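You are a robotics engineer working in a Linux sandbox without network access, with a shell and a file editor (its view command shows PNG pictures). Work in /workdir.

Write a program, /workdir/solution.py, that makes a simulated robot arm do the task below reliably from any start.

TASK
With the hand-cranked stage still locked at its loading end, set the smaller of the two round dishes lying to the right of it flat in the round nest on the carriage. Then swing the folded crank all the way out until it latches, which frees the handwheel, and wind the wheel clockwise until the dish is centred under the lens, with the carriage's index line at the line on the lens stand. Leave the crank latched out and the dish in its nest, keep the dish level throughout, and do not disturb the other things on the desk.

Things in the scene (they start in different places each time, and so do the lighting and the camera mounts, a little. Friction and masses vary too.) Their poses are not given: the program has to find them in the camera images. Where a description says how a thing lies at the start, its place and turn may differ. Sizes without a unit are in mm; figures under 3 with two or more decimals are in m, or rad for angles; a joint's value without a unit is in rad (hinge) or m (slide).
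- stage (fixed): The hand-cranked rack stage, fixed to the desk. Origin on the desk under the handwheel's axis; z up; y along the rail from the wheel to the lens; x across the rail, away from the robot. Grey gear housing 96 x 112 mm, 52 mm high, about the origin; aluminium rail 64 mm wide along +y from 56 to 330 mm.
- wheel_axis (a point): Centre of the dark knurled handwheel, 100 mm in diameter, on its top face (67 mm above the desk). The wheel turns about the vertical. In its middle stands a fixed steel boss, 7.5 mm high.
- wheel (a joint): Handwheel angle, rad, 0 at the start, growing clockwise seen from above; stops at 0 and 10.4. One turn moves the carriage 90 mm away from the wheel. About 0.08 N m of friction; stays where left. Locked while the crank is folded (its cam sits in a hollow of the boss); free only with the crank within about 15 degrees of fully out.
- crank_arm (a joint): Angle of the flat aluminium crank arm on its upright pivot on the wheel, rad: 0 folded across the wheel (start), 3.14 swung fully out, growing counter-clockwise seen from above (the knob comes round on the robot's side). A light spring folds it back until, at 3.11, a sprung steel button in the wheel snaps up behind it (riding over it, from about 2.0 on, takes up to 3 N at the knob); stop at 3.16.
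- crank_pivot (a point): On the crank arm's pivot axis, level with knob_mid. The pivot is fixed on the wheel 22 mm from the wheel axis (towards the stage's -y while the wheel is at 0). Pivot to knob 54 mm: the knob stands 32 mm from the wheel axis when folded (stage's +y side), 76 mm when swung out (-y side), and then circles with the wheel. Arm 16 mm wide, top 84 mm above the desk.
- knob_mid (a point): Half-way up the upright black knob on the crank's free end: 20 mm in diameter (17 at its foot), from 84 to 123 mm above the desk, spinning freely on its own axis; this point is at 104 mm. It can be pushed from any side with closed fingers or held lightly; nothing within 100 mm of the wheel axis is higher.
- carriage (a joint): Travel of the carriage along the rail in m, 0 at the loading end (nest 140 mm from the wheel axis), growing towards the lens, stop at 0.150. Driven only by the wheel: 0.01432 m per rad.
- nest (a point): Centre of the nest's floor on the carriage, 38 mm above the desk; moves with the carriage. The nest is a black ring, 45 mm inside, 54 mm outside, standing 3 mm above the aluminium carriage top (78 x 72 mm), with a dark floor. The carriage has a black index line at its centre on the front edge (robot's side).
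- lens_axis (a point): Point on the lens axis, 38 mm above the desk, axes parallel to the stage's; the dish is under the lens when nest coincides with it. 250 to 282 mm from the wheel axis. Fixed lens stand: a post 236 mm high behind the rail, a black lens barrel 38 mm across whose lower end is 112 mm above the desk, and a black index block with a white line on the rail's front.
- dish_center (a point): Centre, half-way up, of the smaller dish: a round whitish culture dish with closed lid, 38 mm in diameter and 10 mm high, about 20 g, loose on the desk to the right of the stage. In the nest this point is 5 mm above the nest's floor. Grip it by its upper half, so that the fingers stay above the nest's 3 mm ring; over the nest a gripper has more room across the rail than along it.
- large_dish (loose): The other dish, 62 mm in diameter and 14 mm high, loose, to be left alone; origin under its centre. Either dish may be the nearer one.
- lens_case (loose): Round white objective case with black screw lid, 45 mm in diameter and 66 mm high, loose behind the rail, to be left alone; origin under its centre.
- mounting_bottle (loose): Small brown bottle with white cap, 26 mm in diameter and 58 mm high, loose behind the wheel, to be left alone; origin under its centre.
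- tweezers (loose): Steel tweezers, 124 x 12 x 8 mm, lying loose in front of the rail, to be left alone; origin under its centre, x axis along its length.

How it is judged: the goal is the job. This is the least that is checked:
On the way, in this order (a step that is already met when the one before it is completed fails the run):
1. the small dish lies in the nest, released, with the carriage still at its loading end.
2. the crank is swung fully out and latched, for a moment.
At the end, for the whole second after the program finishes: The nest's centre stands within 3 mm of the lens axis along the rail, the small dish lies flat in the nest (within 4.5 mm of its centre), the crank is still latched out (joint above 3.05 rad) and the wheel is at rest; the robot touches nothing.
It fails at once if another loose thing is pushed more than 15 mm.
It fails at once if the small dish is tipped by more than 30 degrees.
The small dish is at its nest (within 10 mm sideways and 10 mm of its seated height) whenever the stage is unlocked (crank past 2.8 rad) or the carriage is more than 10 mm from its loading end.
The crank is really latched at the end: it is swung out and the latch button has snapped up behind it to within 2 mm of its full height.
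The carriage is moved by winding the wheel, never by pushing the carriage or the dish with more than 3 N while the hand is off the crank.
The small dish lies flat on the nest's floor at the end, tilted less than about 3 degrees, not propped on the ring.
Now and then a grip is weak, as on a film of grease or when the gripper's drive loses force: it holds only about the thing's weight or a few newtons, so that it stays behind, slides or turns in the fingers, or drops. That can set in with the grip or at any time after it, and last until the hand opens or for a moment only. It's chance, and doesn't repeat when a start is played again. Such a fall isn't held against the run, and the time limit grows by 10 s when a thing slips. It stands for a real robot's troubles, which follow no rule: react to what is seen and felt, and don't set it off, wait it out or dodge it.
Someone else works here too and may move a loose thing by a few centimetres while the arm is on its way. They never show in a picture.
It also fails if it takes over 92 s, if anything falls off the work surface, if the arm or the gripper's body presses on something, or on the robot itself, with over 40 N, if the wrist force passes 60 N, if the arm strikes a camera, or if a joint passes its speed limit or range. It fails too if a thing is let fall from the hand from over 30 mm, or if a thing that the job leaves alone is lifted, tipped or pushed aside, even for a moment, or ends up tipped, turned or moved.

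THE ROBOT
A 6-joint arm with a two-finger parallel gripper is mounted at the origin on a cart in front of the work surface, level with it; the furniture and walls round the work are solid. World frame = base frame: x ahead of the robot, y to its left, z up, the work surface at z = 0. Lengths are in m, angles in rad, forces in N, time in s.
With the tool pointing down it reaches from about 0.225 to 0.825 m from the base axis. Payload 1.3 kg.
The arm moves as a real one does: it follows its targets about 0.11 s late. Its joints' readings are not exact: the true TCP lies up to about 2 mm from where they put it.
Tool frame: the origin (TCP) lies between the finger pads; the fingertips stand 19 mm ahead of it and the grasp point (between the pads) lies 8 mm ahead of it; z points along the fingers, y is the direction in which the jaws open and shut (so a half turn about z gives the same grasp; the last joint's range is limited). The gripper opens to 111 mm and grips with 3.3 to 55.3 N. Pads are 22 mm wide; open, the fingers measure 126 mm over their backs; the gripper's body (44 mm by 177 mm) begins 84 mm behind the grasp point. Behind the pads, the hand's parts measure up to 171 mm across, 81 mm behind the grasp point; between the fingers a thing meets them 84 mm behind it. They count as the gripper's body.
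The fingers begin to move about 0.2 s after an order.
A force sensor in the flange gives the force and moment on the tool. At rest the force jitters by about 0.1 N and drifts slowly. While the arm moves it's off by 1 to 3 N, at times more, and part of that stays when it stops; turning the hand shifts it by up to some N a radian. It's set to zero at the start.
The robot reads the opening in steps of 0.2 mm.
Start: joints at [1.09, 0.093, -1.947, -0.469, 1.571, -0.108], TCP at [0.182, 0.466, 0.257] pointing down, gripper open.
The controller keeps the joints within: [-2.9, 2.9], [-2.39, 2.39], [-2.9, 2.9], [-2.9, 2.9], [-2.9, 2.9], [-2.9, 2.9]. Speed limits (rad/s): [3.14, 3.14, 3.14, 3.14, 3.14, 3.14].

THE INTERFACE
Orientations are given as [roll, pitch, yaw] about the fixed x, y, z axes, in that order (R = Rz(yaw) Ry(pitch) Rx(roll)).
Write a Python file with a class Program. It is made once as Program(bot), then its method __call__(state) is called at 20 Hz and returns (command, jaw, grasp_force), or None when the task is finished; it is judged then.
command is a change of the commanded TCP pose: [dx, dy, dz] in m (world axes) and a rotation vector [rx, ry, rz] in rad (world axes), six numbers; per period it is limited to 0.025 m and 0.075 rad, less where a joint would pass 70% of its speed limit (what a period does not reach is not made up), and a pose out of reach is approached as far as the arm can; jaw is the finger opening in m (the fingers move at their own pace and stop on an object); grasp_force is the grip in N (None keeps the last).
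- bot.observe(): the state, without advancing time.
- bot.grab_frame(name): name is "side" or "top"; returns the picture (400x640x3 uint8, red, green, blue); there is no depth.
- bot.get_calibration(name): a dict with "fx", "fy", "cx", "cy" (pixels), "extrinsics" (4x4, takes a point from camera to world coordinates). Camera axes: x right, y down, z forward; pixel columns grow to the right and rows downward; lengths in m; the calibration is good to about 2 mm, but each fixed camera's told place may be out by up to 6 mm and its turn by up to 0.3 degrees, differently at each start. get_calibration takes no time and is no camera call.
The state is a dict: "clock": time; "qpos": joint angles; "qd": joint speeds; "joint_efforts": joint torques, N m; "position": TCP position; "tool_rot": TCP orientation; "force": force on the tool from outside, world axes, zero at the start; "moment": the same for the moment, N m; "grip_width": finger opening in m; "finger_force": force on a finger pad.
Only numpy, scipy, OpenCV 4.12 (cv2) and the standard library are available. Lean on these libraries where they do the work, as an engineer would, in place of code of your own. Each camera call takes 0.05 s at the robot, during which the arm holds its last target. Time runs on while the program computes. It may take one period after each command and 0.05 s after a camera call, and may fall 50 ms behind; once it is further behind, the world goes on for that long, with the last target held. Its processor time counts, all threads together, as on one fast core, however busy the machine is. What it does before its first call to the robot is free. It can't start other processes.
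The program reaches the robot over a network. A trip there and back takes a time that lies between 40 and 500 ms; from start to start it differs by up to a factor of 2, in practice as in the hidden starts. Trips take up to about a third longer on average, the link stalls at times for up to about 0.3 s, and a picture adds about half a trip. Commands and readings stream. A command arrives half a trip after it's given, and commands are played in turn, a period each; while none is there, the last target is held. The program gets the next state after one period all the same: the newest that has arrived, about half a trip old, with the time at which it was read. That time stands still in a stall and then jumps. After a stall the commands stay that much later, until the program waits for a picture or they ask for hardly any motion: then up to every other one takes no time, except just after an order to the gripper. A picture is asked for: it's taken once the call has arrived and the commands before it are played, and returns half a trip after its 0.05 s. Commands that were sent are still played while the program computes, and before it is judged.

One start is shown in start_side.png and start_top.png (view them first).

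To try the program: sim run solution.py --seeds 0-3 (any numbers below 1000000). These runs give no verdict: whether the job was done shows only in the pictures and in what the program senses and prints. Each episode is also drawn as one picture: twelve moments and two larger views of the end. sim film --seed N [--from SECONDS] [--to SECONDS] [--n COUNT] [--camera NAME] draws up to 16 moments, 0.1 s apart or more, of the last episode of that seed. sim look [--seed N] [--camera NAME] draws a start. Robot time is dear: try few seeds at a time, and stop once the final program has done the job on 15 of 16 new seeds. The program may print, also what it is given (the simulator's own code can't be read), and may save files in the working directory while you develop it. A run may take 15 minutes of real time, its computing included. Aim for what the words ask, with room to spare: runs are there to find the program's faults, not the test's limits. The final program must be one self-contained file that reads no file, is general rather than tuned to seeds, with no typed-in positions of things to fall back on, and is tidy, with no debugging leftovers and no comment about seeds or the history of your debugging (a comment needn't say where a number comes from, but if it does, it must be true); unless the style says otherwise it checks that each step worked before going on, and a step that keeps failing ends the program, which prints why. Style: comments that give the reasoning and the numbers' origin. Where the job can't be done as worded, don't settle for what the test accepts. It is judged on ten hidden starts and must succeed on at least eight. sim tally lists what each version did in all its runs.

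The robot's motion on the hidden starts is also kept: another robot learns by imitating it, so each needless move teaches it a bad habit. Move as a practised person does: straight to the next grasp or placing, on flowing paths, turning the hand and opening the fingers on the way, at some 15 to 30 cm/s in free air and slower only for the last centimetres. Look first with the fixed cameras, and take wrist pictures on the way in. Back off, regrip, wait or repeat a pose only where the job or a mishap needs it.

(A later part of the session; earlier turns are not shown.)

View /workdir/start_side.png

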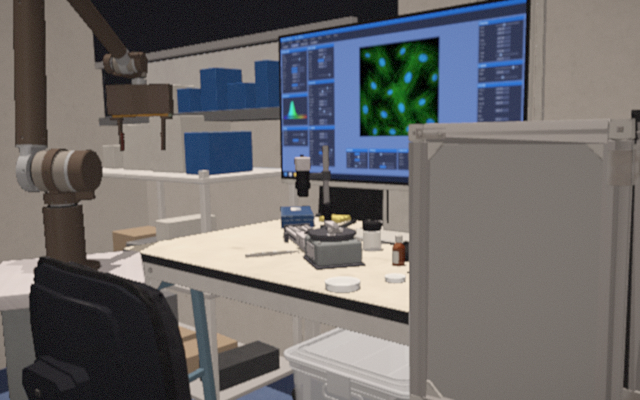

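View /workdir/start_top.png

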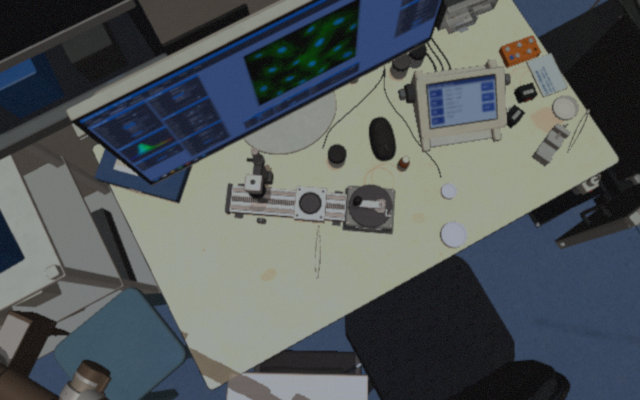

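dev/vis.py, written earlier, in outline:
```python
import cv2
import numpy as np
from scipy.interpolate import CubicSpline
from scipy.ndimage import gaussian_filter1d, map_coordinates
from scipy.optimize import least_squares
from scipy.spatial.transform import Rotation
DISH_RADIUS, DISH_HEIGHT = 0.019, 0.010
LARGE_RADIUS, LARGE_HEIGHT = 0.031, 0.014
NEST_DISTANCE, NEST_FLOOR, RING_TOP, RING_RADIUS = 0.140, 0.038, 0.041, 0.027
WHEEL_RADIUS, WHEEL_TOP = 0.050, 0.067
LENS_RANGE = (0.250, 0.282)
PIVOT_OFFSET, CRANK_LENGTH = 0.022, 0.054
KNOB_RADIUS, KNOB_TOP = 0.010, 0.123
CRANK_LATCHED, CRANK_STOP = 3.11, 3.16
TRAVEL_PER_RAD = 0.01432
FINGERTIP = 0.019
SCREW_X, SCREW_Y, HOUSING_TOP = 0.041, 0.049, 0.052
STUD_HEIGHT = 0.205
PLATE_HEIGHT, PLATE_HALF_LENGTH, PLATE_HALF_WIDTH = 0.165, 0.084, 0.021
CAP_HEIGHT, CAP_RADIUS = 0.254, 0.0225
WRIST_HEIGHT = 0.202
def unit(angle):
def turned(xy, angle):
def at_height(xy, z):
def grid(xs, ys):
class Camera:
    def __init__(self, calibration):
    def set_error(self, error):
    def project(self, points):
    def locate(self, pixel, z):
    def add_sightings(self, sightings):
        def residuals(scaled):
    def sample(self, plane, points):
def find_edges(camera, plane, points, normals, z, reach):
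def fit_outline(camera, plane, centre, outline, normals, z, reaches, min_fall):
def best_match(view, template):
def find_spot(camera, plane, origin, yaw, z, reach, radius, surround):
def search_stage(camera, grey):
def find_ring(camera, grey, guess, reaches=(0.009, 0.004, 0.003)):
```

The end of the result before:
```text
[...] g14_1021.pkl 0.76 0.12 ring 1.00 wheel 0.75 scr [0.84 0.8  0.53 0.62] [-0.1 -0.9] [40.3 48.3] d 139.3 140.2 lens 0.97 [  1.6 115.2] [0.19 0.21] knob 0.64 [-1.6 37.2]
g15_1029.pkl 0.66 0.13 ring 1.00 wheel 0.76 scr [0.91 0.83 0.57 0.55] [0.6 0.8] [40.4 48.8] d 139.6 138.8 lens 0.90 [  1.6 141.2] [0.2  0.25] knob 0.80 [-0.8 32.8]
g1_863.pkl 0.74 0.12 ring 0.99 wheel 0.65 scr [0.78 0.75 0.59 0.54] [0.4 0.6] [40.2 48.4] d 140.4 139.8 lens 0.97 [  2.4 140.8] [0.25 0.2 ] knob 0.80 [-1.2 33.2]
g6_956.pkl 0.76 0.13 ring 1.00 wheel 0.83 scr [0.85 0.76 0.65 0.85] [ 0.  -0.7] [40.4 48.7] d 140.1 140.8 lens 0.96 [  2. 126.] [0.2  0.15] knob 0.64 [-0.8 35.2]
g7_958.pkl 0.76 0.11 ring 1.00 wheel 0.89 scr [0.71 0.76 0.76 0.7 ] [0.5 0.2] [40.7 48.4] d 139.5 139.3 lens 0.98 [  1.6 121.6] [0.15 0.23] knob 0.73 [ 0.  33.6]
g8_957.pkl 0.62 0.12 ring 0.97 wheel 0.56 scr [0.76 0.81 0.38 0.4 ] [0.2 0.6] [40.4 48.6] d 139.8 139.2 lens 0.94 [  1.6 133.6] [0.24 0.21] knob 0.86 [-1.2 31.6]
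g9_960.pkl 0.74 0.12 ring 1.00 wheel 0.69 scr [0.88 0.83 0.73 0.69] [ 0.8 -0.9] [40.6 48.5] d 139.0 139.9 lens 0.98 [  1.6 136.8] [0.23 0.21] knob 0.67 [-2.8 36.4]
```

```bash
cd /workdir/dev; cat > t2.py <<'E'
from vis import *
import pickle
log,pics,cal=pickle.load(open('ex.pkl','rb'))
rows=[]
for z in (PLATE_HEIGHT,CAP_HEIGHT):
  ims=[]
  for p in pics[1:]:
    cam=Camera(cal['top']);pos=p[3]['position'];yaw=p[3]['tool_rot'][2]-np.pi/2
    print(pos,p[3]['tool_rot'])
    G=grid(np.arange(.11,-.05,-.00025),np.arange(.045,-.045,-.00025))
    im=cv2.convertScaleAbs(cam.sample(p[1],at_height(pos[:2]+[.002,-.0065]+turned(G,yaw),pos[2]+z)),alpha=1.3)
    if z==CAP_HEIGHT: cv2.circle(im,(180,440),int(CAP_RADIUS*4000),(0,255,0))
    else: cv2.rectangle(im,(180-84,440-336),(180+84,640),(0,255,0))
    ims.append(im)
  rows.append(np.hstack(ims))
cv2.imwrite('a.png',np.vstack(rows)[...,::-1])
E
python3 t2.py >/dev/null
```

View /workdir/dev/a.png

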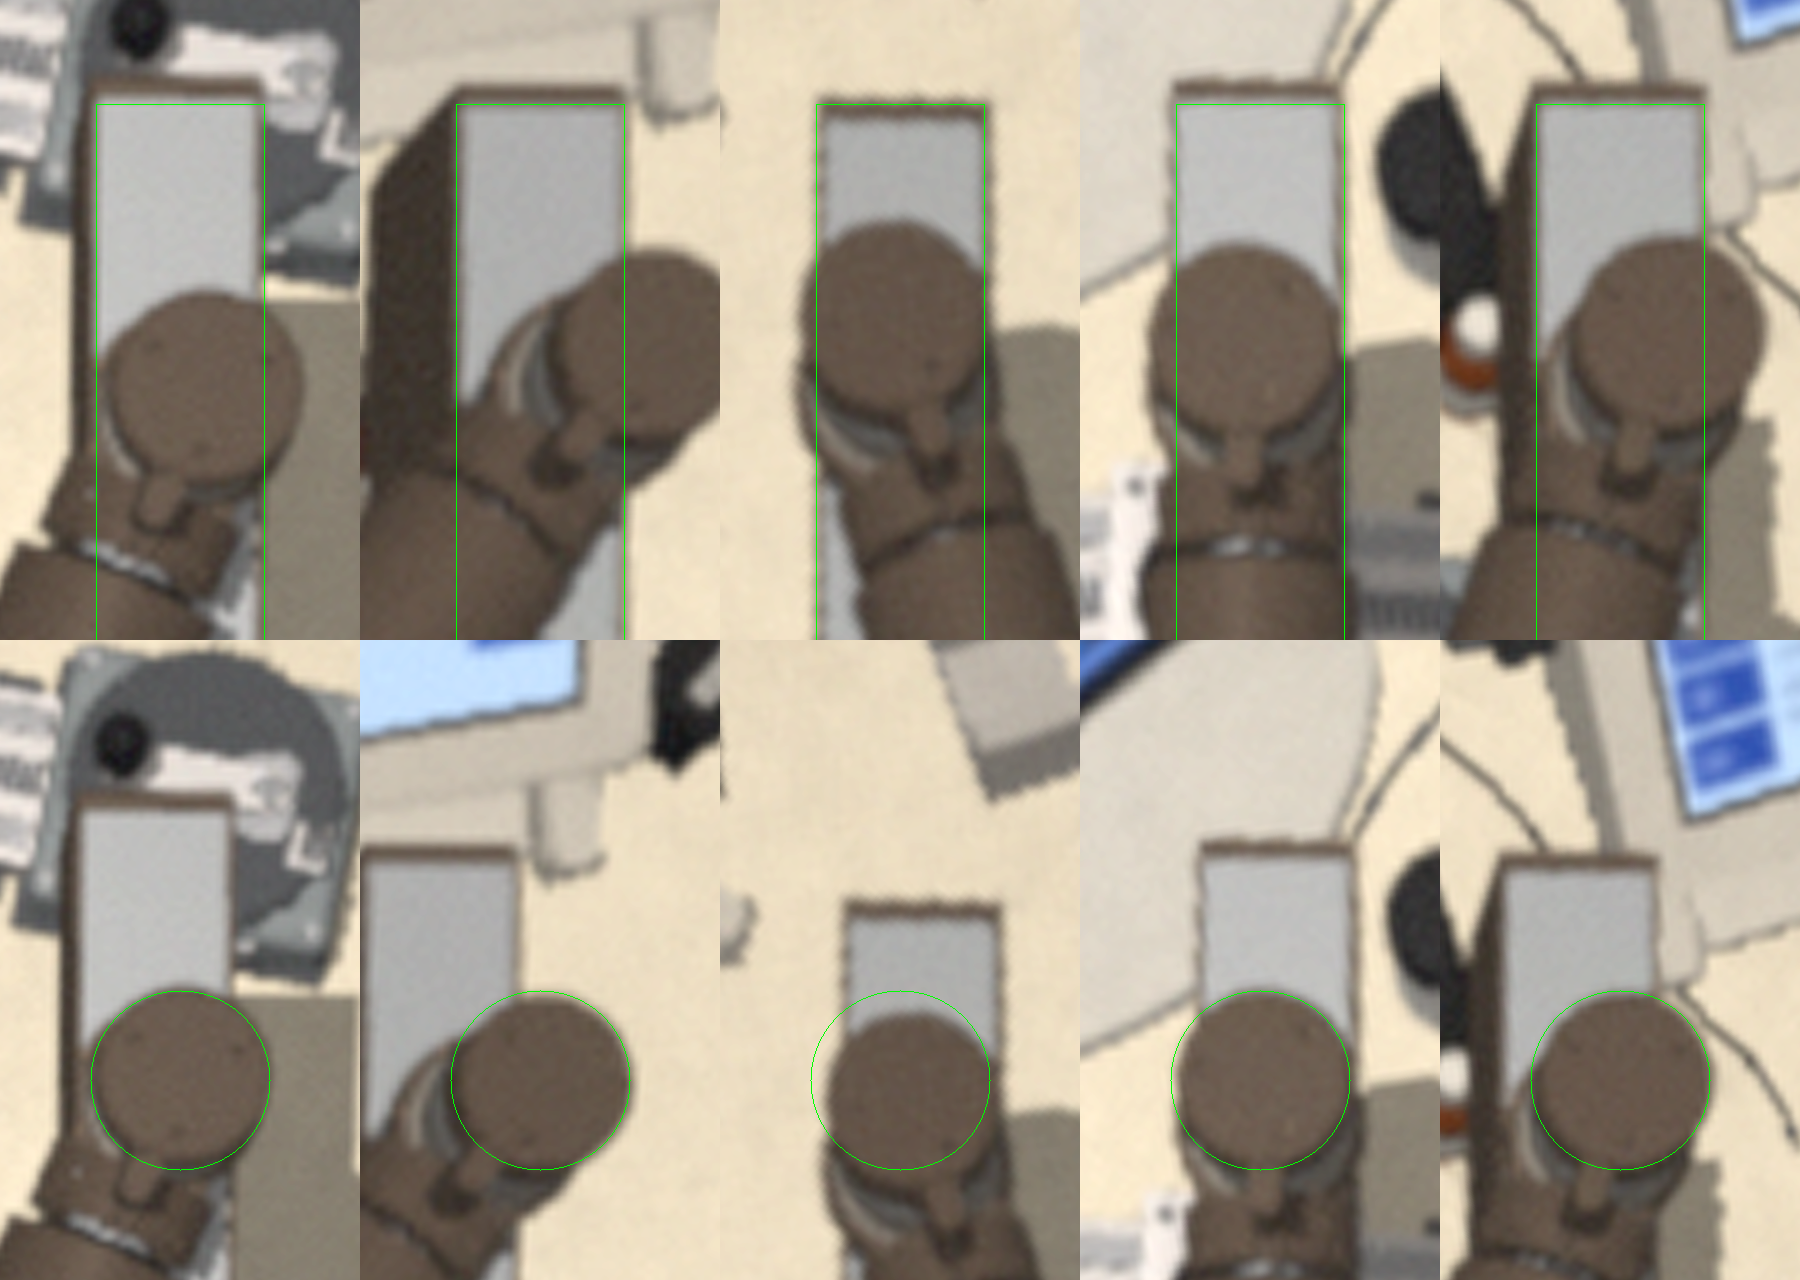

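```bash
cd /workdir; cat > solution.py <<'E'
"""Set the small dish in the stage's nest, latch the crank out and wind the dish under the lens.

Everything is located in the top camera. Its told pose may be about 10 mm out at the desk, while
the nest leaves the dish only 3.5 mm of play, so every picture that shows the wrist's round cap
is also used to correct the camera's pose against the arm's own readings.

The job is written as generators that yield one motion command per control period.
"""
import cv2
import numpy as np
from scipy.interpolate import BSpline
from scipy.ndimage import gaussian_filter1d
from scipy.optimize import least_squares
from scipy.spatial.transform import Rotation

# From the task description (m, rad, s).
PERIOD = 0.05
START_TCP, START_YAW = (0.182, 0.466, 0.257), 1.198  # the yaw is joint 1 minus joint 6
FINGERTIP = 0.019
DISH_RADIUS, DISH_HEIGHT = 0.019, 0.010
LARGE_RADIUS, LARGE_HEIGHT = 0.031, 0.014
NEST_DISTANCE, NEST_FLOOR, RING_TOP, NEST_PLAY = 0.140, 0.038, 0.041, 0.0035
HOUSING_TOP = 0.052
LENS_RANGE = (0.250, 0.282)
PIVOT_OFFSET, CRANK_LENGTH, KNOB_RADIUS = 0.022, 0.054, 0.010
CRANK_LATCHED, CRANK_STOP, CRANK_TOP = 3.11, 3.16, 0.084
TRAVEL_PER_RAD = 0.01432

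# Measured in camera pictures (m).
RING_EDGE = 0.0263  # radius at which the nest's black ring is seen to end
HOUSING_SCREW = (0.0404, 0.0485)  # four bright screws on the housing's top
STUD_HEIGHT = 0.214  # dark stud on the lens axis, on top of the lens's camera
CAP_HEIGHT, CAP_RADIUS = 0.254, 0.0218  # round cap of the last joint; height above the TCP

# Heights of the TCP (m).
DISH_GRIP = FINGERTIP + DISH_HEIGHT / 2  # above the dish's bottom: tips half-way up it
CARRY_HEIGHT = DISH_GRIP + RING_TOP + 0.014  # low, so that a dropped dish lands flat
LOOK_HEIGHT = 0.110  # tips 25 mm above the tallest loose thing
KNOB_GRIP = FINGERTIP + CRANK_TOP + 0.013  # tips clear of the crank arm
OVER_KNOB = 0.160  # tips 18 mm above the knob

DISH_OPENING, RELEASE_OPENING = 0.058, 0.050
DISH_FORCE, KNOB_FORCE = 15.0, 12.0
FREE_SPEED, CARRY_SPEED, SWING_SPEED, WIND_SPEED = 0.30, 0.22, 0.11, 0.15
ACCELERATION = 0.7
ATTEMPTS = 4


class JobFailed(Exception):
    """A step failed for good; the message says why."""


# ---------------------------------------------------------------------------- geometry

def unit(angle):
    return np.stack([np.cos(angle), np.sin(angle)], axis=-1)


def turned(xy, angle):
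    c, s = np.cos(angle), np.sin(angle)
    return np.asarray(xy) @ np.array([[c, s], [-s, c]])


def bearing(xy):
    return np.arctan2(xy[1], xy[0])


def at_height(xy, z):
    xy = np.asarray(xy, float)
    return np.concatenate([xy, np.broadcast_to(z, xy.shape[:-1])[..., None]], axis=-1)


def grid(xs, ys):
    return np.stack(np.meshgrid(xs, ys, indexing="ij"), axis=-1)


def compass(count):
    return unit(np.linspace(0, 2 * np.pi, count, endpoint=False))


def curve(controls):
    """Smooth path from the first to the last control point that rounds off those between."""
    degree = min(2, len(controls) - 1)
    knots = np.r_[[0] * degree, np.linspace(0, 1, len(controls) - degree + 1), [1] * degree]
    return BSpline(knots, np.array(controls), degree)(np.linspace(0, 1, 400))


def schedule(path, speed, creep=None):
    """Fractional indices into the path, one per period, from rest to rest within the speed and
    acceleration limits. creep = (length, speed) slows the last stretch."""
    steps = np.maximum(np.linalg.norm(np.diff(path, axis=0), axis=1), 1e-9)
    s = np.r_[0, np.cumsum(steps)]
    tangent = np.gradient(path, s, axis=0)
    bend = np.linalg.norm(np.gradient(tangent, s, axis=0), axis=1)
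    square = np.minimum(speed ** 2, ACCELERATION / np.maximum(bend, 1e-6))
    if creep:
        square[s > s[-1] - creep[0]] = creep[1] ** 2
    square[[0, -1]] = 0
    ramp = 2 * ACCELERATION * s
    square = np.minimum.accumulate(square - ramp) + ramp
    square = np.minimum.accumulate((square + ramp)[::-1])[::-1] - ramp
    v = np.sqrt(np.maximum(square, 1e-10))
    t = np.r_[0, np.cumsum(2 * steps / (v[1:] + v[:-1]))]
    travelled = np.interp(np.arange(0, t[-1] + 2 * PERIOD, PERIOD), t, s)
    travelled = np.convolve(np.r_[0, travelled, s[-1]], [0.25, 0.5, 0.25], "valid")
    return np.interp(travelled, s, np.arange(len(path)))


def point_at(path, index):
    return np.array([np.interp(index, np.arange(len(path)), axis) for axis in path.T])


# ------------------------------------------------------------------------------ vision

class Camera:
    """Pinhole camera whose told pose is corrected from sightings of known points."""

    def __init__(self, calibration):
        self.focal = np.array([calibration["fx"], calibration["fy"]])
        self.centre = np.array([calibration["cx"], calibration["cy"]])
        self.told = np.array(calibration["extrinsics"])
        self.sightings = []
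        self.set_error(np.zeros(6))

    def set_error(self, error):
        self.place = self.told[:3, 3] + error[:3]
        self.axes = Rotation.from_rotvec(error[3:]).as_matrix() @ self.told[:3, :3]

    def project(self, points):
        local = (points - self.place) @ self.axes
        return local[..., :2] / local[..., 2:] * self.focal + self.centre

    def locate(self, pixels, z):
        """Where the pixels' rays meet height z."""
        rays = at_height((pixels - self.centre) / self.focal, 1.0) @ self.axes.T
        return self.place[:2] + rays[..., :2] * (z - self.place[2]) / rays[..., 2:]

    def sample(self, plane, points):
        """Values of a one-channel picture at a 2-D array of world points."""
        pixels = self.project(points).astype(np.float32)
        return cv2.remap(plane, pixels, None, cv2.INTER_CUBIC, borderMode=cv2.BORDER_REPLICATE)

    def add_sighting(self, point, pixel):
        """Refit the pose. The priors are half the stated worst errors (6 mm, 0.3 degrees);
        a sighting is trusted to a quarter of a pixel."""
        self.sightings.append((point, pixel))
        points, pixels = (np.array(column) for column in zip(*self.sightings))
        spread = np.array([0.003] * 3 + [np.radians(0.15)] * 3)

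        def residuals(scaled):
            self.set_error(scaled * spread)
            return np.append((self.project(points) - pixels).ravel() / 0.25, scaled)

        self.set_error(least_squares(residuals, np.zeros(6), method="lm").x * spread)


class Mark:
    """A point of known height, kept as its pixel so that it follows the camera's corrections."""

    def __init__(self, camera, xy, z):
        self.camera, self.z = camera, z
        self.pixel = camera.project(at_height(xy, z))

    @property
    def xy(self):
        return self.camera.locate(self.pixel, self.z)


def fit_circle(camera, plane, centre, radius, z, normals, reaches, min_fall):
    """Shift a circle, bright inside, onto the steepest fall along each of its normals, searching
    within each reach in turn. Returns the centre and the share of normals with an edge (a fall
    of min_fall levels per mm) within 1.2 mm, half a pixel, of the circle."""
    step = 0.00025
    for reach in reaches:
        offsets = np.arange(-reach, reach + step / 2, step)
        rays = centre + normals[:, None] * (radius + offsets)[:, None]
        falls = -gaussian_filter1d(camera.sample(plane, at_height(rays, z)), 2.5, axis=1,
                                   order=1, mode="nearest") * (0.001 / step)
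        edge_mm, fall = 1000 * offsets[falls.argmax(axis=1)], falls.max(axis=1)
        weight = np.clip(fall / (3 * min_fall), 0.0, 1.0)
        shift_mm = least_squares(lambda shift: weight * (normals @ shift - edge_mm), np.zeros(2),
                                 loss="cauchy", f_scale=0.8).x
        centre = centre + shift_mm / 1000
    return centre, np.mean((np.abs(normals @ shift_mm - edge_mm) < 1.2) & (fall > min_fall))


def best_match(view, template):
    """Peak of the normalised correlation and its index. A floor of 5 grey levels on the view's
    deviation keeps blank areas from matching by chance."""
    template = (template - template.mean()).astype(np.float32)
    ones = np.ones_like(template)
    total = cv2.matchTemplate(view, ones, cv2.TM_CCORR)
    scatter = cv2.matchTemplate(view * view, ones, cv2.TM_CCORR) - total ** 2 / ones.size
    score = cv2.matchTemplate(view, template, cv2.TM_CCORR) / (
        np.linalg.norm(template) * np.sqrt(np.maximum(scatter, 0) + 25.0 * ones.size))
    return score.max(), np.array(np.unravel_index(score.argmax(), score.shape))


def find_spot(camera, plane, guess, yaw, z, reach, radius):
    """Score and place of a small bright spot within reach (across, along the rail) of guess."""
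    step = 0.0004
    half = round(2.2 * radius / step)
    cells = np.round(np.array(reach) / step).astype(int)
    span = np.arange(-half, half + 1) * step
    disc = np.linalg.norm(grid(span, span), axis=-1) < radius
    template = cv2.GaussianBlur(disc.astype(np.float32), (0, 0), 0.0015 / step)
    area = grid(*(np.arange(-n - half, n + half + 1) * step for n in cells))
    view = camera.sample(plane, at_height(guess + turned(area, yaw), z))
    score, index = best_match(view, template)
    return score, guess + turned((index - cells) * step, yaw)


def find_cap(camera, picture, point):
    """Pixel of the wrist's cap, which the arm's readings put at point, or None."""
    colour = cv2.getRectSubPix(picture, (5, 5), tuple(camera.project(point))).mean(axis=(0, 1))
    likeness = -np.linalg.norm(picture - colour, axis=2).astype(np.float32)
    # On the side towards the base the cap merges with the forearm, which has the same colour.
    normals = unit(bearing(point) + np.linspace(-2.0, 2.0, 50))
    span = np.arange(-0.016, 0.0161, 0.001)
    centres = point[:2] + grid(span, span).reshape(-1, 1, 2)
    inside, outside = (camera.sample(likeness, at_height(centres + radius * normals, point[2]))
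                       for radius in (CAP_RADIUS - 0.002, CAP_RADIUS + 0.002))
    guess = centres[np.tanh((inside - outside) / 30).sum(axis=1).argmax(), 0]
    centre, share = fit_circle(camera, likeness, guess, CAP_RADIUS, point[2], normals,
                               (0.003, 0.002), 2.0)
    return camera.project(at_height(centre, point[2])) if share > 0.6 else None


def arm_shadow(camera, shape, tcp, yaw, opening):
    """Picture that is 1 where the hand and wrist hide the scene from the camera."""
    def box(xs, ys, heights, angle):
        corners = tcp[:2] + turned(grid(xs, ys).reshape(-1, 2), angle)
        return np.vstack([at_height(corners, tcp[2] + h) for h in heights])

    parts = [box((-0.024, 0.024), (-0.092, 0.092), (0.070, 0.167), yaw),
             box((-0.170, 0.024), (-0.028, 0.028), (0.190, 0.215), bearing(tcp)),
             box((-0.024, 0.024), (-0.024, 0.024), (0.165, CAP_HEIGHT), bearing(tcp))]
    for side in (-1, 1):
        parts.append(box((-0.013, 0.013), side * (opening / 2 + np.array([-0.002, 0.012])),
                         (-FINGERTIP, 0.075), yaw))
    hidden = np.zeros(shape[:2], np.float32)
    for part in parts:
        cv2.fillConvexPoly(hidden, cv2.convexHull(camera.project(part).round().astype(np.int32)), 1)
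    return hidden


def find_dish(camera, picture, hidden, middle, reach, radius, z):
    """Centre of a lid of the given radius within reach of middle, or None.

    Under bright light a lid is hardly lighter than the cream desk, but it is always bluer, and
    its side shows as a dark rim. So candidates are ranked by how much of their visible outline
    steps down in blue, from a flat inside, however small the step."""
    blue = cv2.GaussianBlur(picture[..., 2], (0, 0), 0.5)
    step = 0.00125
    pad, cells = round((radius + 0.004) / step), round(reach / step)
    span = np.arange(-cells - pad, cells + pad + 1) * step
    area = middle + grid(span, span)
    view = camera.sample(blue, at_height(area, z))
    clear = (camera.sample(hidden, at_height(area, z)) < 0.3).astype(np.float32)

    def shifted(plane, offset):
        i, j = pad + np.round(offset / step).astype(int)
        return plane[i:i + 2 * cells + 1, j:j + 2 * cells + 1]

    directions = compass(32)
    votes = seen = 0
    for normal in directions:
        core, inside, outside = (shifted(view, (radius + r) * normal)
                                 for r in (-0.008, -0.003, 0.002))
        visible = shifted(clear, (radius + 0.002) * normal)
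        votes = votes + visible * np.clip((inside - outside - 1.5 * abs(core - inside)) / 5, -1, 1)
        seen = seen + visible
    score = cv2.blur(votes / np.maximum(seen, 0.7 * len(directions)), (2, 2))

    for _ in range(3):
        i, j = np.unravel_index(score.argmax(), score.shape)
        if score[i, j] < 0.25:
            break
        guess = area[pad + i, pad + j]
        normals = compass(64)
        rim = at_height(guess + (radius + 0.002) * normals[None], z)
        normals = normals[camera.sample(hidden, rim)[0] < 0.3]
        if len(normals) >= 32:
            centre, share = fit_circle(camera, blue, guess, radius, z, normals,
                                       (0.0035, 0.0025), 0.6)
            if share > 0.55:
                return centre
        cv2.circle(score, (int(j), int(i)), 6, -1.0, cv2.FILLED)
    return None


class Stage:
    """The stage as found in the first picture, and measurements of its moving parts."""

    def __init__(self, camera, grey):
        self.camera = camera
        origin, yaw = self.search(grey)
        nest, share = self.fit_ring(grey, origin + turned((0, NEST_DISTANCE), yaw), compass(72))
        if share < 0.7:
            raise JobFailed("the stage's nest was not found")
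        # The first round of screws mends the search's coarse yaw; the second one measures.
        for reach in (0.007, 0.003):
            corners = turned(grid((-1, 1), (-1, 1)).reshape(-1, 2) * HOUSING_SCREW, yaw)
            spots = [find_spot(camera, grey, origin + corner, yaw, HOUSING_TOP, (reach, reach),
                               0.0024)[1] for corner in corners]
            yaw = bearing(nest - np.median(spots - corners, axis=0)) - np.pi / 2
            origin = nest - turned((0, NEST_DISTANCE), yaw)
        score, stud = find_spot(camera, -grey, origin + turned((0, np.mean(LENS_RANGE)), yaw), yaw,
                                STUD_HEIGHT, (0.006, np.ptp(LENS_RANGE) / 2 + 0.005), 0.005)
        if score < 0.7:
            raise JobFailed("the lens was not found")
        self.nest = Mark(camera, nest, (NEST_FLOOR + RING_TOP) / 2)
        self.wheel = Mark(camera, origin, HOUSING_TOP)
        self.lens = Mark(camera, stud, STUD_HEIGHT)

    def search(self, grey):
        """Rough origin and yaw, from the dark housing with its bright crank and the dark nest."""
        step = 0.004
        cells = grid(np.arange(-0.06, 0.061, step), np.arange(-0.07, 0.23, step))
        x, y = cells[..., 0], cells[..., 1]
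        template = np.ones_like(x)
        template[(abs(x) < 0.048) & (abs(y) < 0.056)] = 0.3
        template[np.hypot(x, y - NEST_DISTANCE) < RING_EDGE] = 0.2
        template[(abs(x) < 0.008) & (abs(y) < 0.025)] = 1.0
        area = grid(np.arange(0.15, 0.9, step), np.arange(-0.65, 0.7, step))
        matches = []
        for yaw in np.radians(np.arange(-36, 37, 3)):
            view = self.camera.sample(grey, at_height(turned(area, yaw), HOUSING_TOP))
            score, index = best_match(view, template)
            matches.append((score, turned(area[tuple(index)] - cells[0, 0], yaw), yaw))
        return max(matches, key=lambda match: match[0])[1:]

    def fit_ring(self, grey, guess, normals, reaches=(0.009, 0.004, 0.003)):
        return fit_circle(self.camera, -grey, guess, RING_EDGE, (NEST_FLOOR + RING_TOP) / 2,
                          normals, reaches, 3.0)

    @property
    def yaw(self):
        return bearing(self.nest.xy - self.wheel.xy) - np.pi / 2

    @property
    def hand_yaw(self):
        """Tool yaw that opens the jaws across the rail."""
        return self.yaw + np.pi / 2

    @property
    def goal_travel(self):
        return self.to_local(self.lens.xy)[1] - self.to_local(self.nest.xy)[1]

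    def to_world(self, xy):
        return self.wheel.xy + turned(xy, self.yaw)

    def to_local(self, xy):
        return turned(xy - self.wheel.xy, -self.yaw)

    def on_carriage(self, xy):
        return np.all(np.abs(self.to_local(xy) - (0, NEST_DISTANCE)) < (0.039, 0.036))

    def crank_point(self, crank, wheel, length=CRANK_LENGTH):
        """Place of the knob, or of a point on the crank arm, for the two joint angles."""
        pivot = PIVOT_OFFSET * unit(-np.pi / 2 - wheel)
        return self.to_world(pivot + length * unit(np.pi / 2 + crank - wheel))

    def find_travel(self, grey, expected):
        """Carriage travel within 30 mm of the expected one, or None. Only the ring's half on the
        robot's side is used, as the lens may hide the other."""
        normals = unit(self.yaw + np.linspace(0.5 * np.pi, 1.5 * np.pi, 36))
        travels = np.clip(expected + np.arange(-0.03, 0.0301, 0.001), 0.0, 0.15)
        centres = self.nest.xy + turned(travels[:, None, None] * (0, 1), self.yaw)
        inside, outside = (self.camera.sample(grey, at_height(centres + r * normals, self.nest.z))
                           for r in (RING_EDGE - 0.002, RING_EDGE + 0.002))
        guess = centres[np.tanh((outside - inside) / 40).sum(axis=1).argmax(), 0]
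        centre, share = self.fit_ring(grey, guess, normals, (0.003, 0.002))
        return turned(centre - self.nest.xy, -self.yaw)[1] if share > 0.6 else None

    def find_crank(self, grey, wheel):
        """Crank angle at which a bright arm ends in a black knob, or None."""
        angles = np.linspace(0, CRANK_STOP, 159)
        disc = np.vstack([0.003 * compass(6), 0.007 * compass(12)])
        knob = self.camera.sample(grey, at_height(
            self.crank_point(angles, wheel)[:, None] + disc, 0.115)).mean(axis=1)
        spine = np.stack([self.crank_point(angles, wheel, r) for r in (0.02, 0.026, 0.032)], axis=1)
        arm = self.camera.sample(grey, at_height(spine, CRANK_TOP)).mean(axis=1)
        contrast = gaussian_filter1d(arm / (knob + 10), 2, mode="nearest")
        return angles[contrast.argmax()] if contrast.max() > 1.8 else None


# ----------------------------------------------------------------------------- the job

class Program:
    def __init__(self, bot):
        self.bot = bot
        self.camera = Camera(bot.get_calibration("top"))
        self.state = None
        # The commanded pose; the hand points straight down throughout.
        self.target, self.yaw = np.array(START_TCP), START_YAW
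        self.jaw, self.grip_force = 0.111, DISH_FORCE
        self.picture = self.grey = self.hidden = None
        self.stage = self.dish = self.large_dish = self.clutter = None
        self.steps = self.job()

    def __call__(self, state):
        self.state = state
        try:
            return next(self.steps), self.jaw, self.grip_force
        except StopIteration:
            return None
        except JobFailed as reason:
            print(f"Stopped: {reason}.")
            return None

    def job(self):
        self.survey()
        yield from self.load_dish()
        yield from self.crank_to_lens()

    # Motion

    def command(self, target, yaw):
        change = np.r_[target - self.target, 0.0, 0.0, yaw - self.yaw]
        self.target, self.yaw = target, yaw
        return change

    def hold(self, seconds):
        for _ in range(round(seconds / PERIOD)):
            yield np.zeros(6)

    def settle(self):
        """Wait until the readings show that the arm has caught up with its target."""
        for _ in range(20):
            close = np.linalg.norm(self.state["position"] - self.target) < 0.002
            if close and np.abs(self.state["qd"]).max() < 0.03:
                return
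            yield np.zeros(6)

    def move(self, controls, speed, yaw=None, creep=None, stop=None):
        """Flow through the control points, turning to yaw on the way. Returns False if the stop
        condition cut the move short."""
        path = curve([self.target] + list(controls))
        first_yaw = self.yaw
        turn = 0.0 if yaw is None else yaw - first_yaw
        # A turn takes the first 80 % of the way and peaks at 1.2 rad/s at most.
        length = np.linalg.norm(np.diff(path, axis=0), axis=1).sum()
        speed = min(speed, 0.6 * length / max(abs(turn), 1e-6))
        indices = schedule(path, speed, creep)
        for count, index in enumerate(indices, 1):
            if stop and stop():
                return False
            done = min(1.0, count / (0.8 * len(indices)))
            yield self.command(point_at(path, index),
                               first_yaw + turn * done * done * (3 - 2 * done))
        return True

    def pressing(self, limit):
        """Condition: something pushes the hand up with limit newtons more than now."""
        zero = self.state["force"][2]
        return lambda: self.state["force"][2] - zero > limit

    def close_on(self, width, force):
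        """Close the fingers. Returns whether they stopped on something of the given width."""
        self.jaw, self.grip_force = 0.0, force
        for _ in range(30):
            before = self.state["grip_width"]
            yield np.zeros(6)
            now = self.state["grip_width"]
            if now < width + 0.003 and abs(now - before) < 0.0003:
                break
        return abs(self.state["grip_width"] - width) < 0.003

    def open_to(self, width):
        """Order the fingers open and wait until they are well on their way."""
        self.jaw = width
        enough = min(width - 0.003, self.state["grip_width"] + 0.004)
        for _ in range(30):
            if self.state["grip_width"] > enough:
                return
            yield np.zeros(6)
        raise JobFailed("the fingers do not open")

    # Looking

    def take_picture(self):
        self.picture = self.bot.grab_frame("top").astype(np.float32)
        self.grey = self.picture.mean(axis=2)
        self.state = self.bot.observe()
        self.hidden = arm_shadow(self.camera, self.picture.shape, self.state["position"], self.yaw,
                                 self.state["grip_width"])

    def look(self):
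        """Take a picture with the arm at rest and correct the camera's pose from it."""
        yield from self.settle()
        self.take_picture()
        tool_z = Rotation.from_euler("xyz", self.state["tool_rot"]).as_matrix()[:, 2]
        cap = self.state["position"] - CAP_HEIGHT * tool_z
        pixel = find_cap(self.camera, self.picture, cap)
        if pixel is not None:
            self.camera.add_sighting(cap, pixel)
            self.hidden = arm_shadow(self.camera, self.picture.shape, self.state["position"],
                                     self.yaw, self.state["grip_width"])

    def spot(self, middle, reach, radius=DISH_RADIUS, z=DISH_HEIGHT):
        """Mark on the lid of a dish in the last picture, or None."""
        centre = find_dish(self.camera, self.picture, self.hidden, middle, reach, radius, z)
        return None if centre is None else Mark(self.camera, centre, z)

    def spot_dish(self, near, reach):
        """The small dish, on the carriage if that is within reach, otherwise on the desk."""
        nest = self.stage.nest.xy
        if np.linalg.norm(near - nest) < reach + 0.04:
            dish = self.spot(nest, 0.036, z=NEST_FLOOR + DISH_HEIGHT)
            if dish:
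                return dish
        return self.spot(near, reach)

    def survey(self):
        """Find the stage, both dishes, and whatever else stands out from the desk."""
        self.take_picture()
        self.stage = Stage(self.camera, self.grey)
        right_of_stage = self.stage.to_world((0.0, -0.23))
        self.dish = self.spot(right_of_stage, 0.19)
        if self.dish is None:
            raise JobFailed("the small dish was not found")
        self.large_dish = self.spot(right_of_stage, 0.19, LARGE_RADIUS, LARGE_HEIGHT)
        # The dishes and their shadows are left out, as they are looked for anew before a grasp.
        edges = np.argwhere(cv2.Canny(self.grey.astype(np.uint8), 90, 140))[:, ::-1]
        clutter = self.camera.locate(edges, 0.0)
        for dish, radius in ((self.dish, DISH_RADIUS), (self.large_dish, LARGE_RADIUS)):
            if dish:
                clutter = clutter[np.linalg.norm(clutter - dish.xy, axis=1) > radius + 0.015]
        self.clutter = Mark(self.camera, clutter, 0.0)

    def viewpoint(self, xy, z, yaw, height, radius):
        """The TCP place nearest to xy, at the given height, from which a circle round xy is in
        the camera's view. The camera is left of the forearm, so the hand stays short and right."""
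        away = unit(bearing(xy) - np.radians(115))
        rim = at_height(xy + radius * compass(24)[None], z)
        for distance in np.arange(0.02, 0.15, 0.005):
            tcp = at_height(xy + distance * away, height)
            hidden = arm_shadow(self.camera, self.picture.shape, tcp, yaw, self.jaw)
            if self.camera.sample(hidden, rim).mean() < 0.05:
                break
        return tcp

    def over_stage(self, goal):
        """Control points to goal: level if the way is clear of the knob, else over the top."""
        way = np.linspace(self.target[:2], goal[:2], 30)
        knob = self.stage.crank_point(0.0, 0.0)
        height = OVER_KNOB + 0.01 if np.linalg.norm(way - knob, axis=1).min() < 0.065 else goal[2]
        controls = [at_height(xy, height) for xy, z in ((way[0], self.target[2]), (way[-1], goal[2]))
                    if z < height - 0.01]
        return controls + [goal]

    # The dish

    def grasp_yaw(self):
        """The yaw nearest to that at the nest at which the fingers come down on bare desk."""
        wanted, dish = self.stage.hand_yaw, self.dish.xy
        if self.stage.on_carriage(dish):
            return wanted
        things = self.clutter.xy - dish
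        if self.large_dish:
            things = np.vstack([things, self.large_dish.xy + LARGE_RADIUS * compass(80) - dish])
        things = things[np.linalg.norm(things, axis=1) < 0.07]

        def cost(yaw):
            along_pads, along_jaw = np.abs(turned(things, -yaw)).T
            hits = (along_pads < 0.016) & (along_jaw < DISH_OPENING / 2 + 0.014)
            return hits.sum() + 0.3 * abs(yaw - wanted)

        # The last joint stands at about the arm's bearing minus the yaw, and ends at -2.9.
        yaws = wanted + np.radians(np.arange(-130, 91, 10))
        return min(yaws[yaws < bearing(dish) + 2.65], key=cost)

    def load_dish(self):
        """Leaves the dish seated in the nest and the open fingers round the folded knob."""
        stage = self.stage
        self.jaw = DISH_OPENING
        yaw = self.grasp_yaw()
        view = self.viewpoint(self.dish.xy, DISH_HEIGHT, yaw, LOOK_HEIGHT, DISH_RADIUS + 0.004)
        # Stay high and in front of the rail until past the lens stand, and above the knob.
        ends = stage.to_local(np.array([view[:2], self.target[:2]]))
        abeam_lens, abeam_wheel = (np.interp(y, ends[:, 1], ends[:, 0]) for y in (0.24, -0.02))
        yield from self.move([at_height(stage.to_world((min(abeam_lens, -0.14), 0.24)), 0.25),
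                              at_height(stage.to_world((abeam_wheel, -0.02)), 0.185), view],
                             FREE_SPEED, yaw)
        yield from self.find_dish_again(self.dish.xy)

        for _ in range(ATTEMPTS):
            trouble = yield from self.transfer_dish()
            if trouble:
                last_place = self.target[:2]
                self.jaw = DISH_OPENING
                yield from self.open_to(DISH_OPENING)
                view = self.viewpoint(last_place, DISH_HEIGHT, self.yaw, LOOK_HEIGHT, 0.035)
                yield from self.move(self.over_stage(view), CARRY_SPEED)
                print(f"Trying again: {trouble}.")
                yield from self.find_dish_again(last_place)
                continue
            # Straight on to the knob, which slides in between the fingers. From there the
            # camera sees the nest.
            knob = at_height(stage.crank_point(0.0, 0.0), KNOB_GRIP)
            yield from self.move([at_height(self.target[:2], KNOB_GRIP), knob], CARRY_SPEED)
            yield from self.look()
            self.dish = self.spot_dish(stage.nest.xy, 0.1)
            if self.dish and np.linalg.norm(self.dish.xy - stage.nest.xy) < NEST_PLAY:
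                return
            trouble = "the dish is not seated in the nest"
            print(f"Trying again: {trouble}.")
            self.jaw = DISH_OPENING
            yield from self.move([at_height(stage.to_world((0.0, 0.075)), KNOB_GRIP)], CARRY_SPEED)
            if self.dish is None:
                yield from self.find_dish_again(stage.nest.xy)
        raise JobFailed(f"{trouble}, after {ATTEMPTS} attempts")

    def find_dish_again(self, near):
        """Look for the dish, which may have been moved; stand further aside if it is hidden."""
        for reach, clear in ((0.08, 0.07), (0.14, 0.13), (0.25, None)):
            yield from self.look()
            self.dish = self.spot_dish(near, reach)
            if self.dish:
                if self.large_dish:
                    self.large_dish = (self.spot(self.large_dish.xy, 0.06, LARGE_RADIUS,
                                                 LARGE_HEIGHT) or self.large_dish)
                return
            if clear:
                view = self.viewpoint(near, DISH_HEIGHT, self.yaw, OVER_KNOB, clear)
                yield from self.move(self.over_stage(view), CARRY_SPEED)
        raise JobFailed("the small dish is lost from sight")

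    def transfer_dish(self):
        """Grip the dish and release it in the nest. Returns what went wrong, if anything."""
        stage, dish = self.stage, self.dish
        on_carriage = stage.on_carriage(dish.xy)
        support = (NEST_FLOOR + RING_TOP) / 2 if on_carriage else 0.0
        grasp = at_height(dish.xy, support + DISH_GRIP)
        above = at_height(dish.xy, max(grasp[2] + 0.035, 0.7 * self.target[2]))
        blocked = self.pressing(6.0)
        arrived = yield from self.move(self.over_stage(above) + [grasp + (0, 0, 0.012), grasp],
                                       CARRY_SPEED, self.grasp_yaw(), (0.010, 0.04), blocked)
        yield from self.hold(0.1)
        if not arrived or blocked():
            return "the fingers came down on something"
        if not (yield from self.close_on(2 * DISH_RADIUS, DISH_FORCE)):
            return "the fingers missed the dish"
        gripped_at, gripped_yaw = self.state["position"], self.yaw
        gripped_width = self.state["grip_width"]

        def lost():
            return self.state["grip_width"] < gripped_width - 0.004

        def nest_target():
            # Closing centres the dish between the jaws, but leaves its offset along the pads.
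            offset = (dish.xy - gripped_at[:2]) @ unit(gripped_yaw)
            return stage.nest.xy - offset * unit(stage.hand_yaw)

        # Low, round the front of the housing: 100 mm from the axis leaves the fingers 18 mm.
        x, y = stage.to_local(dish.xy)
        corners = [(min(x, -0.105), corner_y) for corner_y in (-0.09, 0.10) if corner_y > y + 0.02]
        way = [dish.xy] + [stage.to_world(corner) for corner in corners] + [nest_target()]
        yield from self.move([at_height(xy, CARRY_HEIGHT) for xy in way], CARRY_SPEED,
                             stage.hand_yaw, stop=lost)
        if not lost():
            yield from self.look()
        if lost():
            return "the dish slipped from the fingers"
        if not self.camera.sightings:
            raise JobFailed("the wrist was not recognised, so the camera cannot be corrected")

        seat = at_height(nest_target(), gripped_at[2] - support + NEST_FLOOR)
        touched = self.pressing(1.5)
        yield from self.move([seat + (0, 0, 0.009), seat - (0, 0, 0.0005)], 0.06,
                             creep=(0.005, 0.010), stop=touched)
        yield from self.open_to(RELEASE_OPENING)
        return None

    # The crank

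    def crank_to_lens(self):
        """Starts with the open fingers round the folded knob."""
        stage = self.stage
        crank = wheel = 0.0
        latched = False
        for _ in range(ATTEMPTS):
            goal = stage.goal_travel / TRAVEL_PER_RAD
            if (yield from self.close_on(2 * KNOB_RADIUS, KNOB_FORCE)):
                if not latched:
                    crank, latched = yield from self.swing_out(crank)
                if latched:
                    wheel = yield from self.wind(wheel, goal)

            yield from self.open_to(RELEASE_OPENING)
            knob = stage.crank_point(crank, wheel)
            view = self.viewpoint(knob, CRANK_TOP, self.yaw, OVER_KNOB, 0.04)
            yield from self.move([at_height(self.target[:2], OVER_KNOB - 0.01),
                                  at_height(self.target[:2], OVER_KNOB), view], CARRY_SPEED)
            yield from self.look()
            travel = stage.find_travel(self.grey, wheel * TRAVEL_PER_RAD)
            if travel is None:
                raise JobFailed("the carriage is lost from sight")
            wheel = travel / TRAVEL_PER_RAD if latched else 0.0
            crank = stage.find_crank(self.grey, wheel)
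            print("DBG final", travel, stage.goal_travel, crank)
            return
        raise JobFailed("crank")

    def guide_knob(self, path, speed, creep=None, limit=25.0):
        """Lead the knob along a path. Returns the share done and the cause of a stop."""
        path = at_height(path, KNOB_GRIP)
        zero = self.state["force"].copy()
        shift = self.target - path[0]
        for index in schedule(path, speed, creep):
            force = self.state["force"] - zero
            if self.state["grip_width"] < 2 * KNOB_RADIUS - 0.005:
                return index / (len(path) - 1), "slip"
            if np.linalg.norm(force) > limit:
                return index / (len(path) - 1), "force"
            shift *= 0.8
            yield self.command(point_at(path, index) + shift, self.yaw)
        return 1.0, None

    def swing_out(self, start):
        angles = np.linspace(start, CRANK_STOP + 0.03, 300)
        share, cause = yield from self.guide_knob(self.stage.crank_point(angles, 0.0), SWING_SPEED, (0.008, 0.02))
        yield from self.hold(0.5)
        return np.pi, cause is None

    def wind(self, start, goal):
        angles = np.linspace(start, goal, 600)
        share, cause = yield from self.guide_knob(self.stage.crank_point(CRANK_LATCHED, angles), WIND_SPEED)
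        yield from self.hold(0.5)
        return start + share * (goal - start)
E
cat > dev/wrap.txt <<'E'

import pickle, os, time, inspect
_P=Program
class Program(_P):
    def __init__(s,bot):
        super().__init__(bot); s.log=[]; s.pics=[]; s.cal=bot.get_calibration('top'); s.notes=[]
    def take_picture(s):
        super().take_picture(); s.pics.append((s.picture.astype(np.uint8),dict(s.state),s.yaw))
    def where(s):
        g=s.steps;n=[]
        while g is not None and hasattr(g,'gi_code'): n.append(g.gi_code.co_name); g=g.gi_yieldfrom
        return '/'.join(n[2:])
    def spot_dish(s,near,reach):
        old=s.dish; d=super().spot_dish(near,reach)
        if d is None: print('  t=%.1f dish not seen'%s.state['clock'])
        elif d.z>.03: print('  t=%.1f dish-nest (stage xy, mm)'%s.state['clock'],(turned(d.xy-s.stage.nest.xy,-s.stage.yaw)*1e3).round(1),'sightings',len(s.camera.sightings),'/',len(s.pics)-1)
        else: print('  t=%.1f dish'%s.state['clock'],d.xy.round(3),'moved mm',None if old is None else ((d.xy-old.xy)*1e3).round(1),'cam corr',((d.xy-Camera(s.cal).locate(d.pixel,d.z))*1e3).round(1))
        return d
    def __call__(s,st):
        t=time.process_time()
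        try: r=super().__call__(st)
        except Exception:
            import traceback; traceback.print_exc(); print(traceback.format_exc()); r=None
        s.log.append((st,s.target.copy(),s.where(),time.process_time()-t,s.jaw))
        if r is None:
            key=('%.4f'%s.cal['extrinsics'][0,3])[2:]+('%.4f'%s.cal['extrinsics'][2,3])[2:]
            info=dict(wheel=s.stage.wheel.xy,yaw=s.stage.yaw,nest=s.stage.nest.xy,goal=s.stage.goal_travel,sight=s.camera.sightings) if s.stage else {}
            pickle.dump((s.log,s.pics,s.cal,info),open('dev/r_%s.pkl'%key,'wb')); print('  log',key)
        return r
E
cat > dev/go.sh <<'E'
#!/bin/bash
cd /workdir; cat solution.py dev/wrap.txt $2 > devrun.py; sim run devrun.py --seeds $1
E
chmod +x dev/go.sh
cat > dev/t3.py <<'E'
import sys;sys.path.insert(0,'/workdir')
from solution import *
import pickle,glob,time
class Bot:
    def __init__(s,d): s.d=d
    def get_calibration(s,n): return s.d['top_cal']
    def grab_frame(s,n): return s.d['top'][0]
    def observe(s): return dict(position=np.array(START_TCP),grip_width=.111)
for f in sorted(glob.glob('/workdir/dev/g*.pkl')):
    d=pickle.load(open(f,'rb'));p=Program(Bot(d));t=time.process_time();p.survey();t=time.process_time()-t;s=p.stage
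    p.jaw=.058;y=p.grasp_yaw()
    print(f[13:],'%.2f'%t,s.wheel.xy.round(4),'%.1f'%np.degrees(s.yaw),'goal %.1f'%(s.goal_travel*1e3),'lensx %.1f'%(s.to_local(s.lens.xy)[0]*1e3),s.to_local(p.dish.xy).round(3),p.large_dish and s.to_local(p.large_dish.xy).round(3),'%.2f'%(y-s.hand_yaw),(p.viewpoint(p.dish.xy,.01,y,LOOK_HEIGHT,.023)[:2]-p.dish.xy).round(3),s.find_crank(p.grey,0.),s.find_travel(p.grey,0.01))
E
python3 dev/t3.py
```

```text
g0_864.pkl 0.26 [ 0.4343 -0.0472] 10.2 goal 122.4 lensx -0.4 [-0.046 -0.213] [ 0.062 -0.167] 0.17 [-0.054 -0.036] 0.0 9.011695642109983e-05
Traceback (most recent call last):
  File "/workdir/dev/t3.py", line 10, in <module>
    d=pickle.load(open(f,'rb'));p=Program(Bot(d));t=time.process_time();p.survey();t=time.process_time()-t;s=p.stage
                                                                        ~~~~~~~~^^
  File "/workdir/solution.py", line 522, in survey
    raise JobFailed("the small dish was not found")
solution.JobFailed: the small dish was not found
```

```bash
cd /workdir; cat > dev/t4.py <<'E'
import sys,pickle,glob
src=open('/workdir/solution.py').read().replace("        if score[i, j] < 0.25:","        print('   cand %.2f'%score[i,j],area[pad+i,pad+j].round(3),end='')\n        if score[i, j] < 0.05:").replace("            if share > 0.55:","            print(' share %.2f'%share,end='')\n            if share > 5:")
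exec(src)
for f in sorted(glob.glob('/workdir/dev/g*.pkl')):
    d=pickle.load(open(f,'rb'));cam=Camera(d['top_cal']);im=d['top'][0].astype(np.float32);s=Stage(cam,im.mean(2))
    print(f[13:],end='');find_dish(cam,im,0*im[...,0],s.to_world((0,-.23)),.19,DISH_RADIUS,.01);print()
E
python3 dev/t4.py
```

```text
g0_864.pkl   cand 0.95 [ 0.428 -0.265] share 0.92   cand 0.38 [ 0.516 -0.207] share 0.41   cand 0.35 [ 0.538 -0.195] share 0.31
g10_989.pkl   cand 0.35 [ 0.675 -0.329] share 0.47   cand 0.33 [ 0.723 -0.242] share 0.34   cand 0.33 [ 0.457 -0.319] share 0.36
g11_992.pkl   cand 0.39 [ 0.586 -0.253] share 0.80   cand 0.38 [ 0.676 -0.326] share 0.33   cand 0.31 [ 0.455 -0.274] share 0.38
g12_1000.pkl   cand 0.60 [ 0.555 -0.211] share 0.92   cand 0.47 [ 0.672 -0.329] share 0.44   cand 0.34 [ 0.613 -0.187] share 0.45
g13_1003.pkl   cand 0.60 [ 0.546 -0.263] share 0.88   cand 0.39 [ 0.616 -0.192] share 0.36   cand 0.35 [ 0.424 -0.259] share 0.39
g14_1021.pkl   cand 0.89 [ 0.517 -0.275] share 0.88   cand 0.43 [ 0.411 -0.253] share 0.36   cand 0.35 [ 0.428 -0.241] share 0.30
g15_1029.pkl   cand 0.90 [ 0.407 -0.253] share 1.00   cand 0.39 [ 0.498 -0.303] share 0.41   cand 0.33 [ 0.497 -0.284] share 0.36
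g1_863.pkl   cand 0.77 [ 0.572 -0.362] share 0.83   cand 0.39 [ 0.676 -0.327] share 0.41   cand 0.39 [ 0.457 -0.292] share 0.44
g6_956.pkl   cand 0.80 [ 0.577 -0.324] share 0.91   cand 0.38 [ 0.461 -0.357] share 0.31   cand 0.35 [ 0.673 -0.332] share 0.33
g7_958.pkl   cand 0.41 [ 0.664 -0.323] share 0.38   cand 0.31 [ 0.411 -0.176] share 0.31   cand 0.30 [ 0.335 -0.167] share 0.45
g8_957.pkl   cand 0.75 [ 0.556 -0.318] share 0.92   cand 0.37 [ 0.436 -0.312] share 0.38   cand 0.37 [ 0.431 -0.304] share 0.42
g9_960.pkl   cand 0.47 [ 0.54  -0.292] share 0.86   cand 0.37 [ 0.436 -0.289] share 0.41   cand 0.35 [ 0.426 -0.292] share 0.34
```

```bash
cd /workdir; python3 - <<'E'
s=open('solution.py').read()
a=s.index('    Under bright light a lid');b=s.index('    for _ in range(3):\n        i, j')
s=s[:a]+'''    Under bright light a lid is hardly lighter than the cream desk, but it is never less blue,
    and its side shows as a dark rim. So candidates are ranked by how much of their visible
    outline has blue falling straight outwards, however faintly, round a mostly flat inside."""
    blue = cv2.GaussianBlur(picture[..., 2], (0, 0), 0.5)
    step = 0.00125
    pad, cells = round((radius + 0.004) / step), round(reach / step)
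    span = np.arange(-cells - pad, cells + pad + 1) * step
    area = middle + grid(span, span)
    view = camera.sample(blue, at_height(area, z))
    clear = (camera.sample(hidden, at_height(area, z)) < 0.3).astype(np.float32)
    slope_x, slope_y = np.gradient(view, step * 1000)
    slope = np.hypot(slope_x, slope_y) + 1e-6
    # Pixel noise makes slopes of about 0.3 levels per mm; twice that earns a full vote.
    strength = clear * np.minimum(slope / 0.6, 1.0)
    downhill_x, downhill_y = -slope_x / slope, -slope_y / slope

    def shifted(plane, offset=np.zeros(2)):
        i, j = pad + np.round(offset / step).astype(int)
        return plane[i:i + 2 * cells + 1, j:j + 2 * cells + 1]

    directions = compass(32).astype(np.float32)
    votes = seen = 0
    for normal in directions:
        rim = (radius - 0.0005) * normal
        cosine = shifted(downhill_x, rim) * normal[0] + shifted(downhill_y, rim) * normal[1]
        votes = votes + shifted(strength, rim) * np.maximum(5 * cosine - 4, 0)
        seen = seen + shifted(clear, rim)
    inner = 2 * round(0.55 * radius / step) + 1
    roughness = shifted(cv2.blur(clear * (slope > 2.0), (inner, inner)))
    score = votes / np.maximum(seen, 0.7 * len(directions)) * (1 - roughness)

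'''+s[b:]
open('solution.py','w').write(s)
E
python3 dev/t4.py
```

```text
g0_864.pkl   cand 0.94 [ 0.428 -0.265] share 0.92   cand 0.48 [ 0.524 -0.189] share 0.30   cand 0.47 [ 0.516 -0.206] share 0.34
g10_989.pkl   cand 0.55 [ 0.593 -0.297] share 0.38   cand 0.47 [ 0.458 -0.323] share 0.33   cand 0.44 [ 0.462 -0.372] share 0.39
g11_992.pkl   cand 0.86 [ 0.585 -0.254] share 0.83   cand 0.48 [ 0.475 -0.356] share 0.48   cand 0.46 [ 0.451 -0.297] share 0.39
g12_1000.pkl   cand 0.90 [ 0.554 -0.211] share 0.86   cand 0.45 [ 0.479 -0.364] share 0.56   cand 0.45 [ 0.614 -0.187] share 0.38
g13_1003.pkl   cand 0.85 [ 0.548 -0.264] share 0.89   cand 0.51 [ 0.424 -0.261] share 0.41   cand 0.49 [ 0.436 -0.243] share 0.44
g14_1021.pkl   cand 0.94 [ 0.516 -0.276] share 0.89   cand 0.48 [ 0.412 -0.253] share 0.30   cand 0.47 [ 0.413 -0.23 ] share 0.34
g15_1029.pkl   cand 0.94 [ 0.407 -0.253] share 1.00   cand 0.51 [ 0.492 -0.29 ] share 0.41   cand 0.47 [ 0.494 -0.298] share 0.42
g1_863.pkl   cand 0.91 [ 0.573 -0.363] share 0.81   cand 0.51 [ 0.457 -0.29 ] share 0.38   cand 0.49 [ 0.471 -0.278] share 0.39
g6_956.pkl   cand 0.93 [ 0.576 -0.324] share 0.92   cand 0.48 [ 0.475 -0.348] share 0.36   cand 0.47 [ 0.463 -0.363] share 0.41
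g7_958.pkl   cand 0.61 [ 0.531 -0.2  ] share 0.55   cand 0.49 [ 0.475 -0.357] share 0.48   cand 0.47 [ 0.41  -0.181] share 0.31
g8_957.pkl   cand 0.93 [ 0.556 -0.318] share 0.92   cand 0.52 [ 0.602 -0.194] share 0.45   cand 0.46 [ 0.432 -0.304] share 0.44
g9_960.pkl   cand 0.87 [ 0.539 -0.294] share 0.77   cand 0.47 [ 0.428 -0.309] share 0.44   cand 0.47 [ 0.423 -0.299] share 0.45
```

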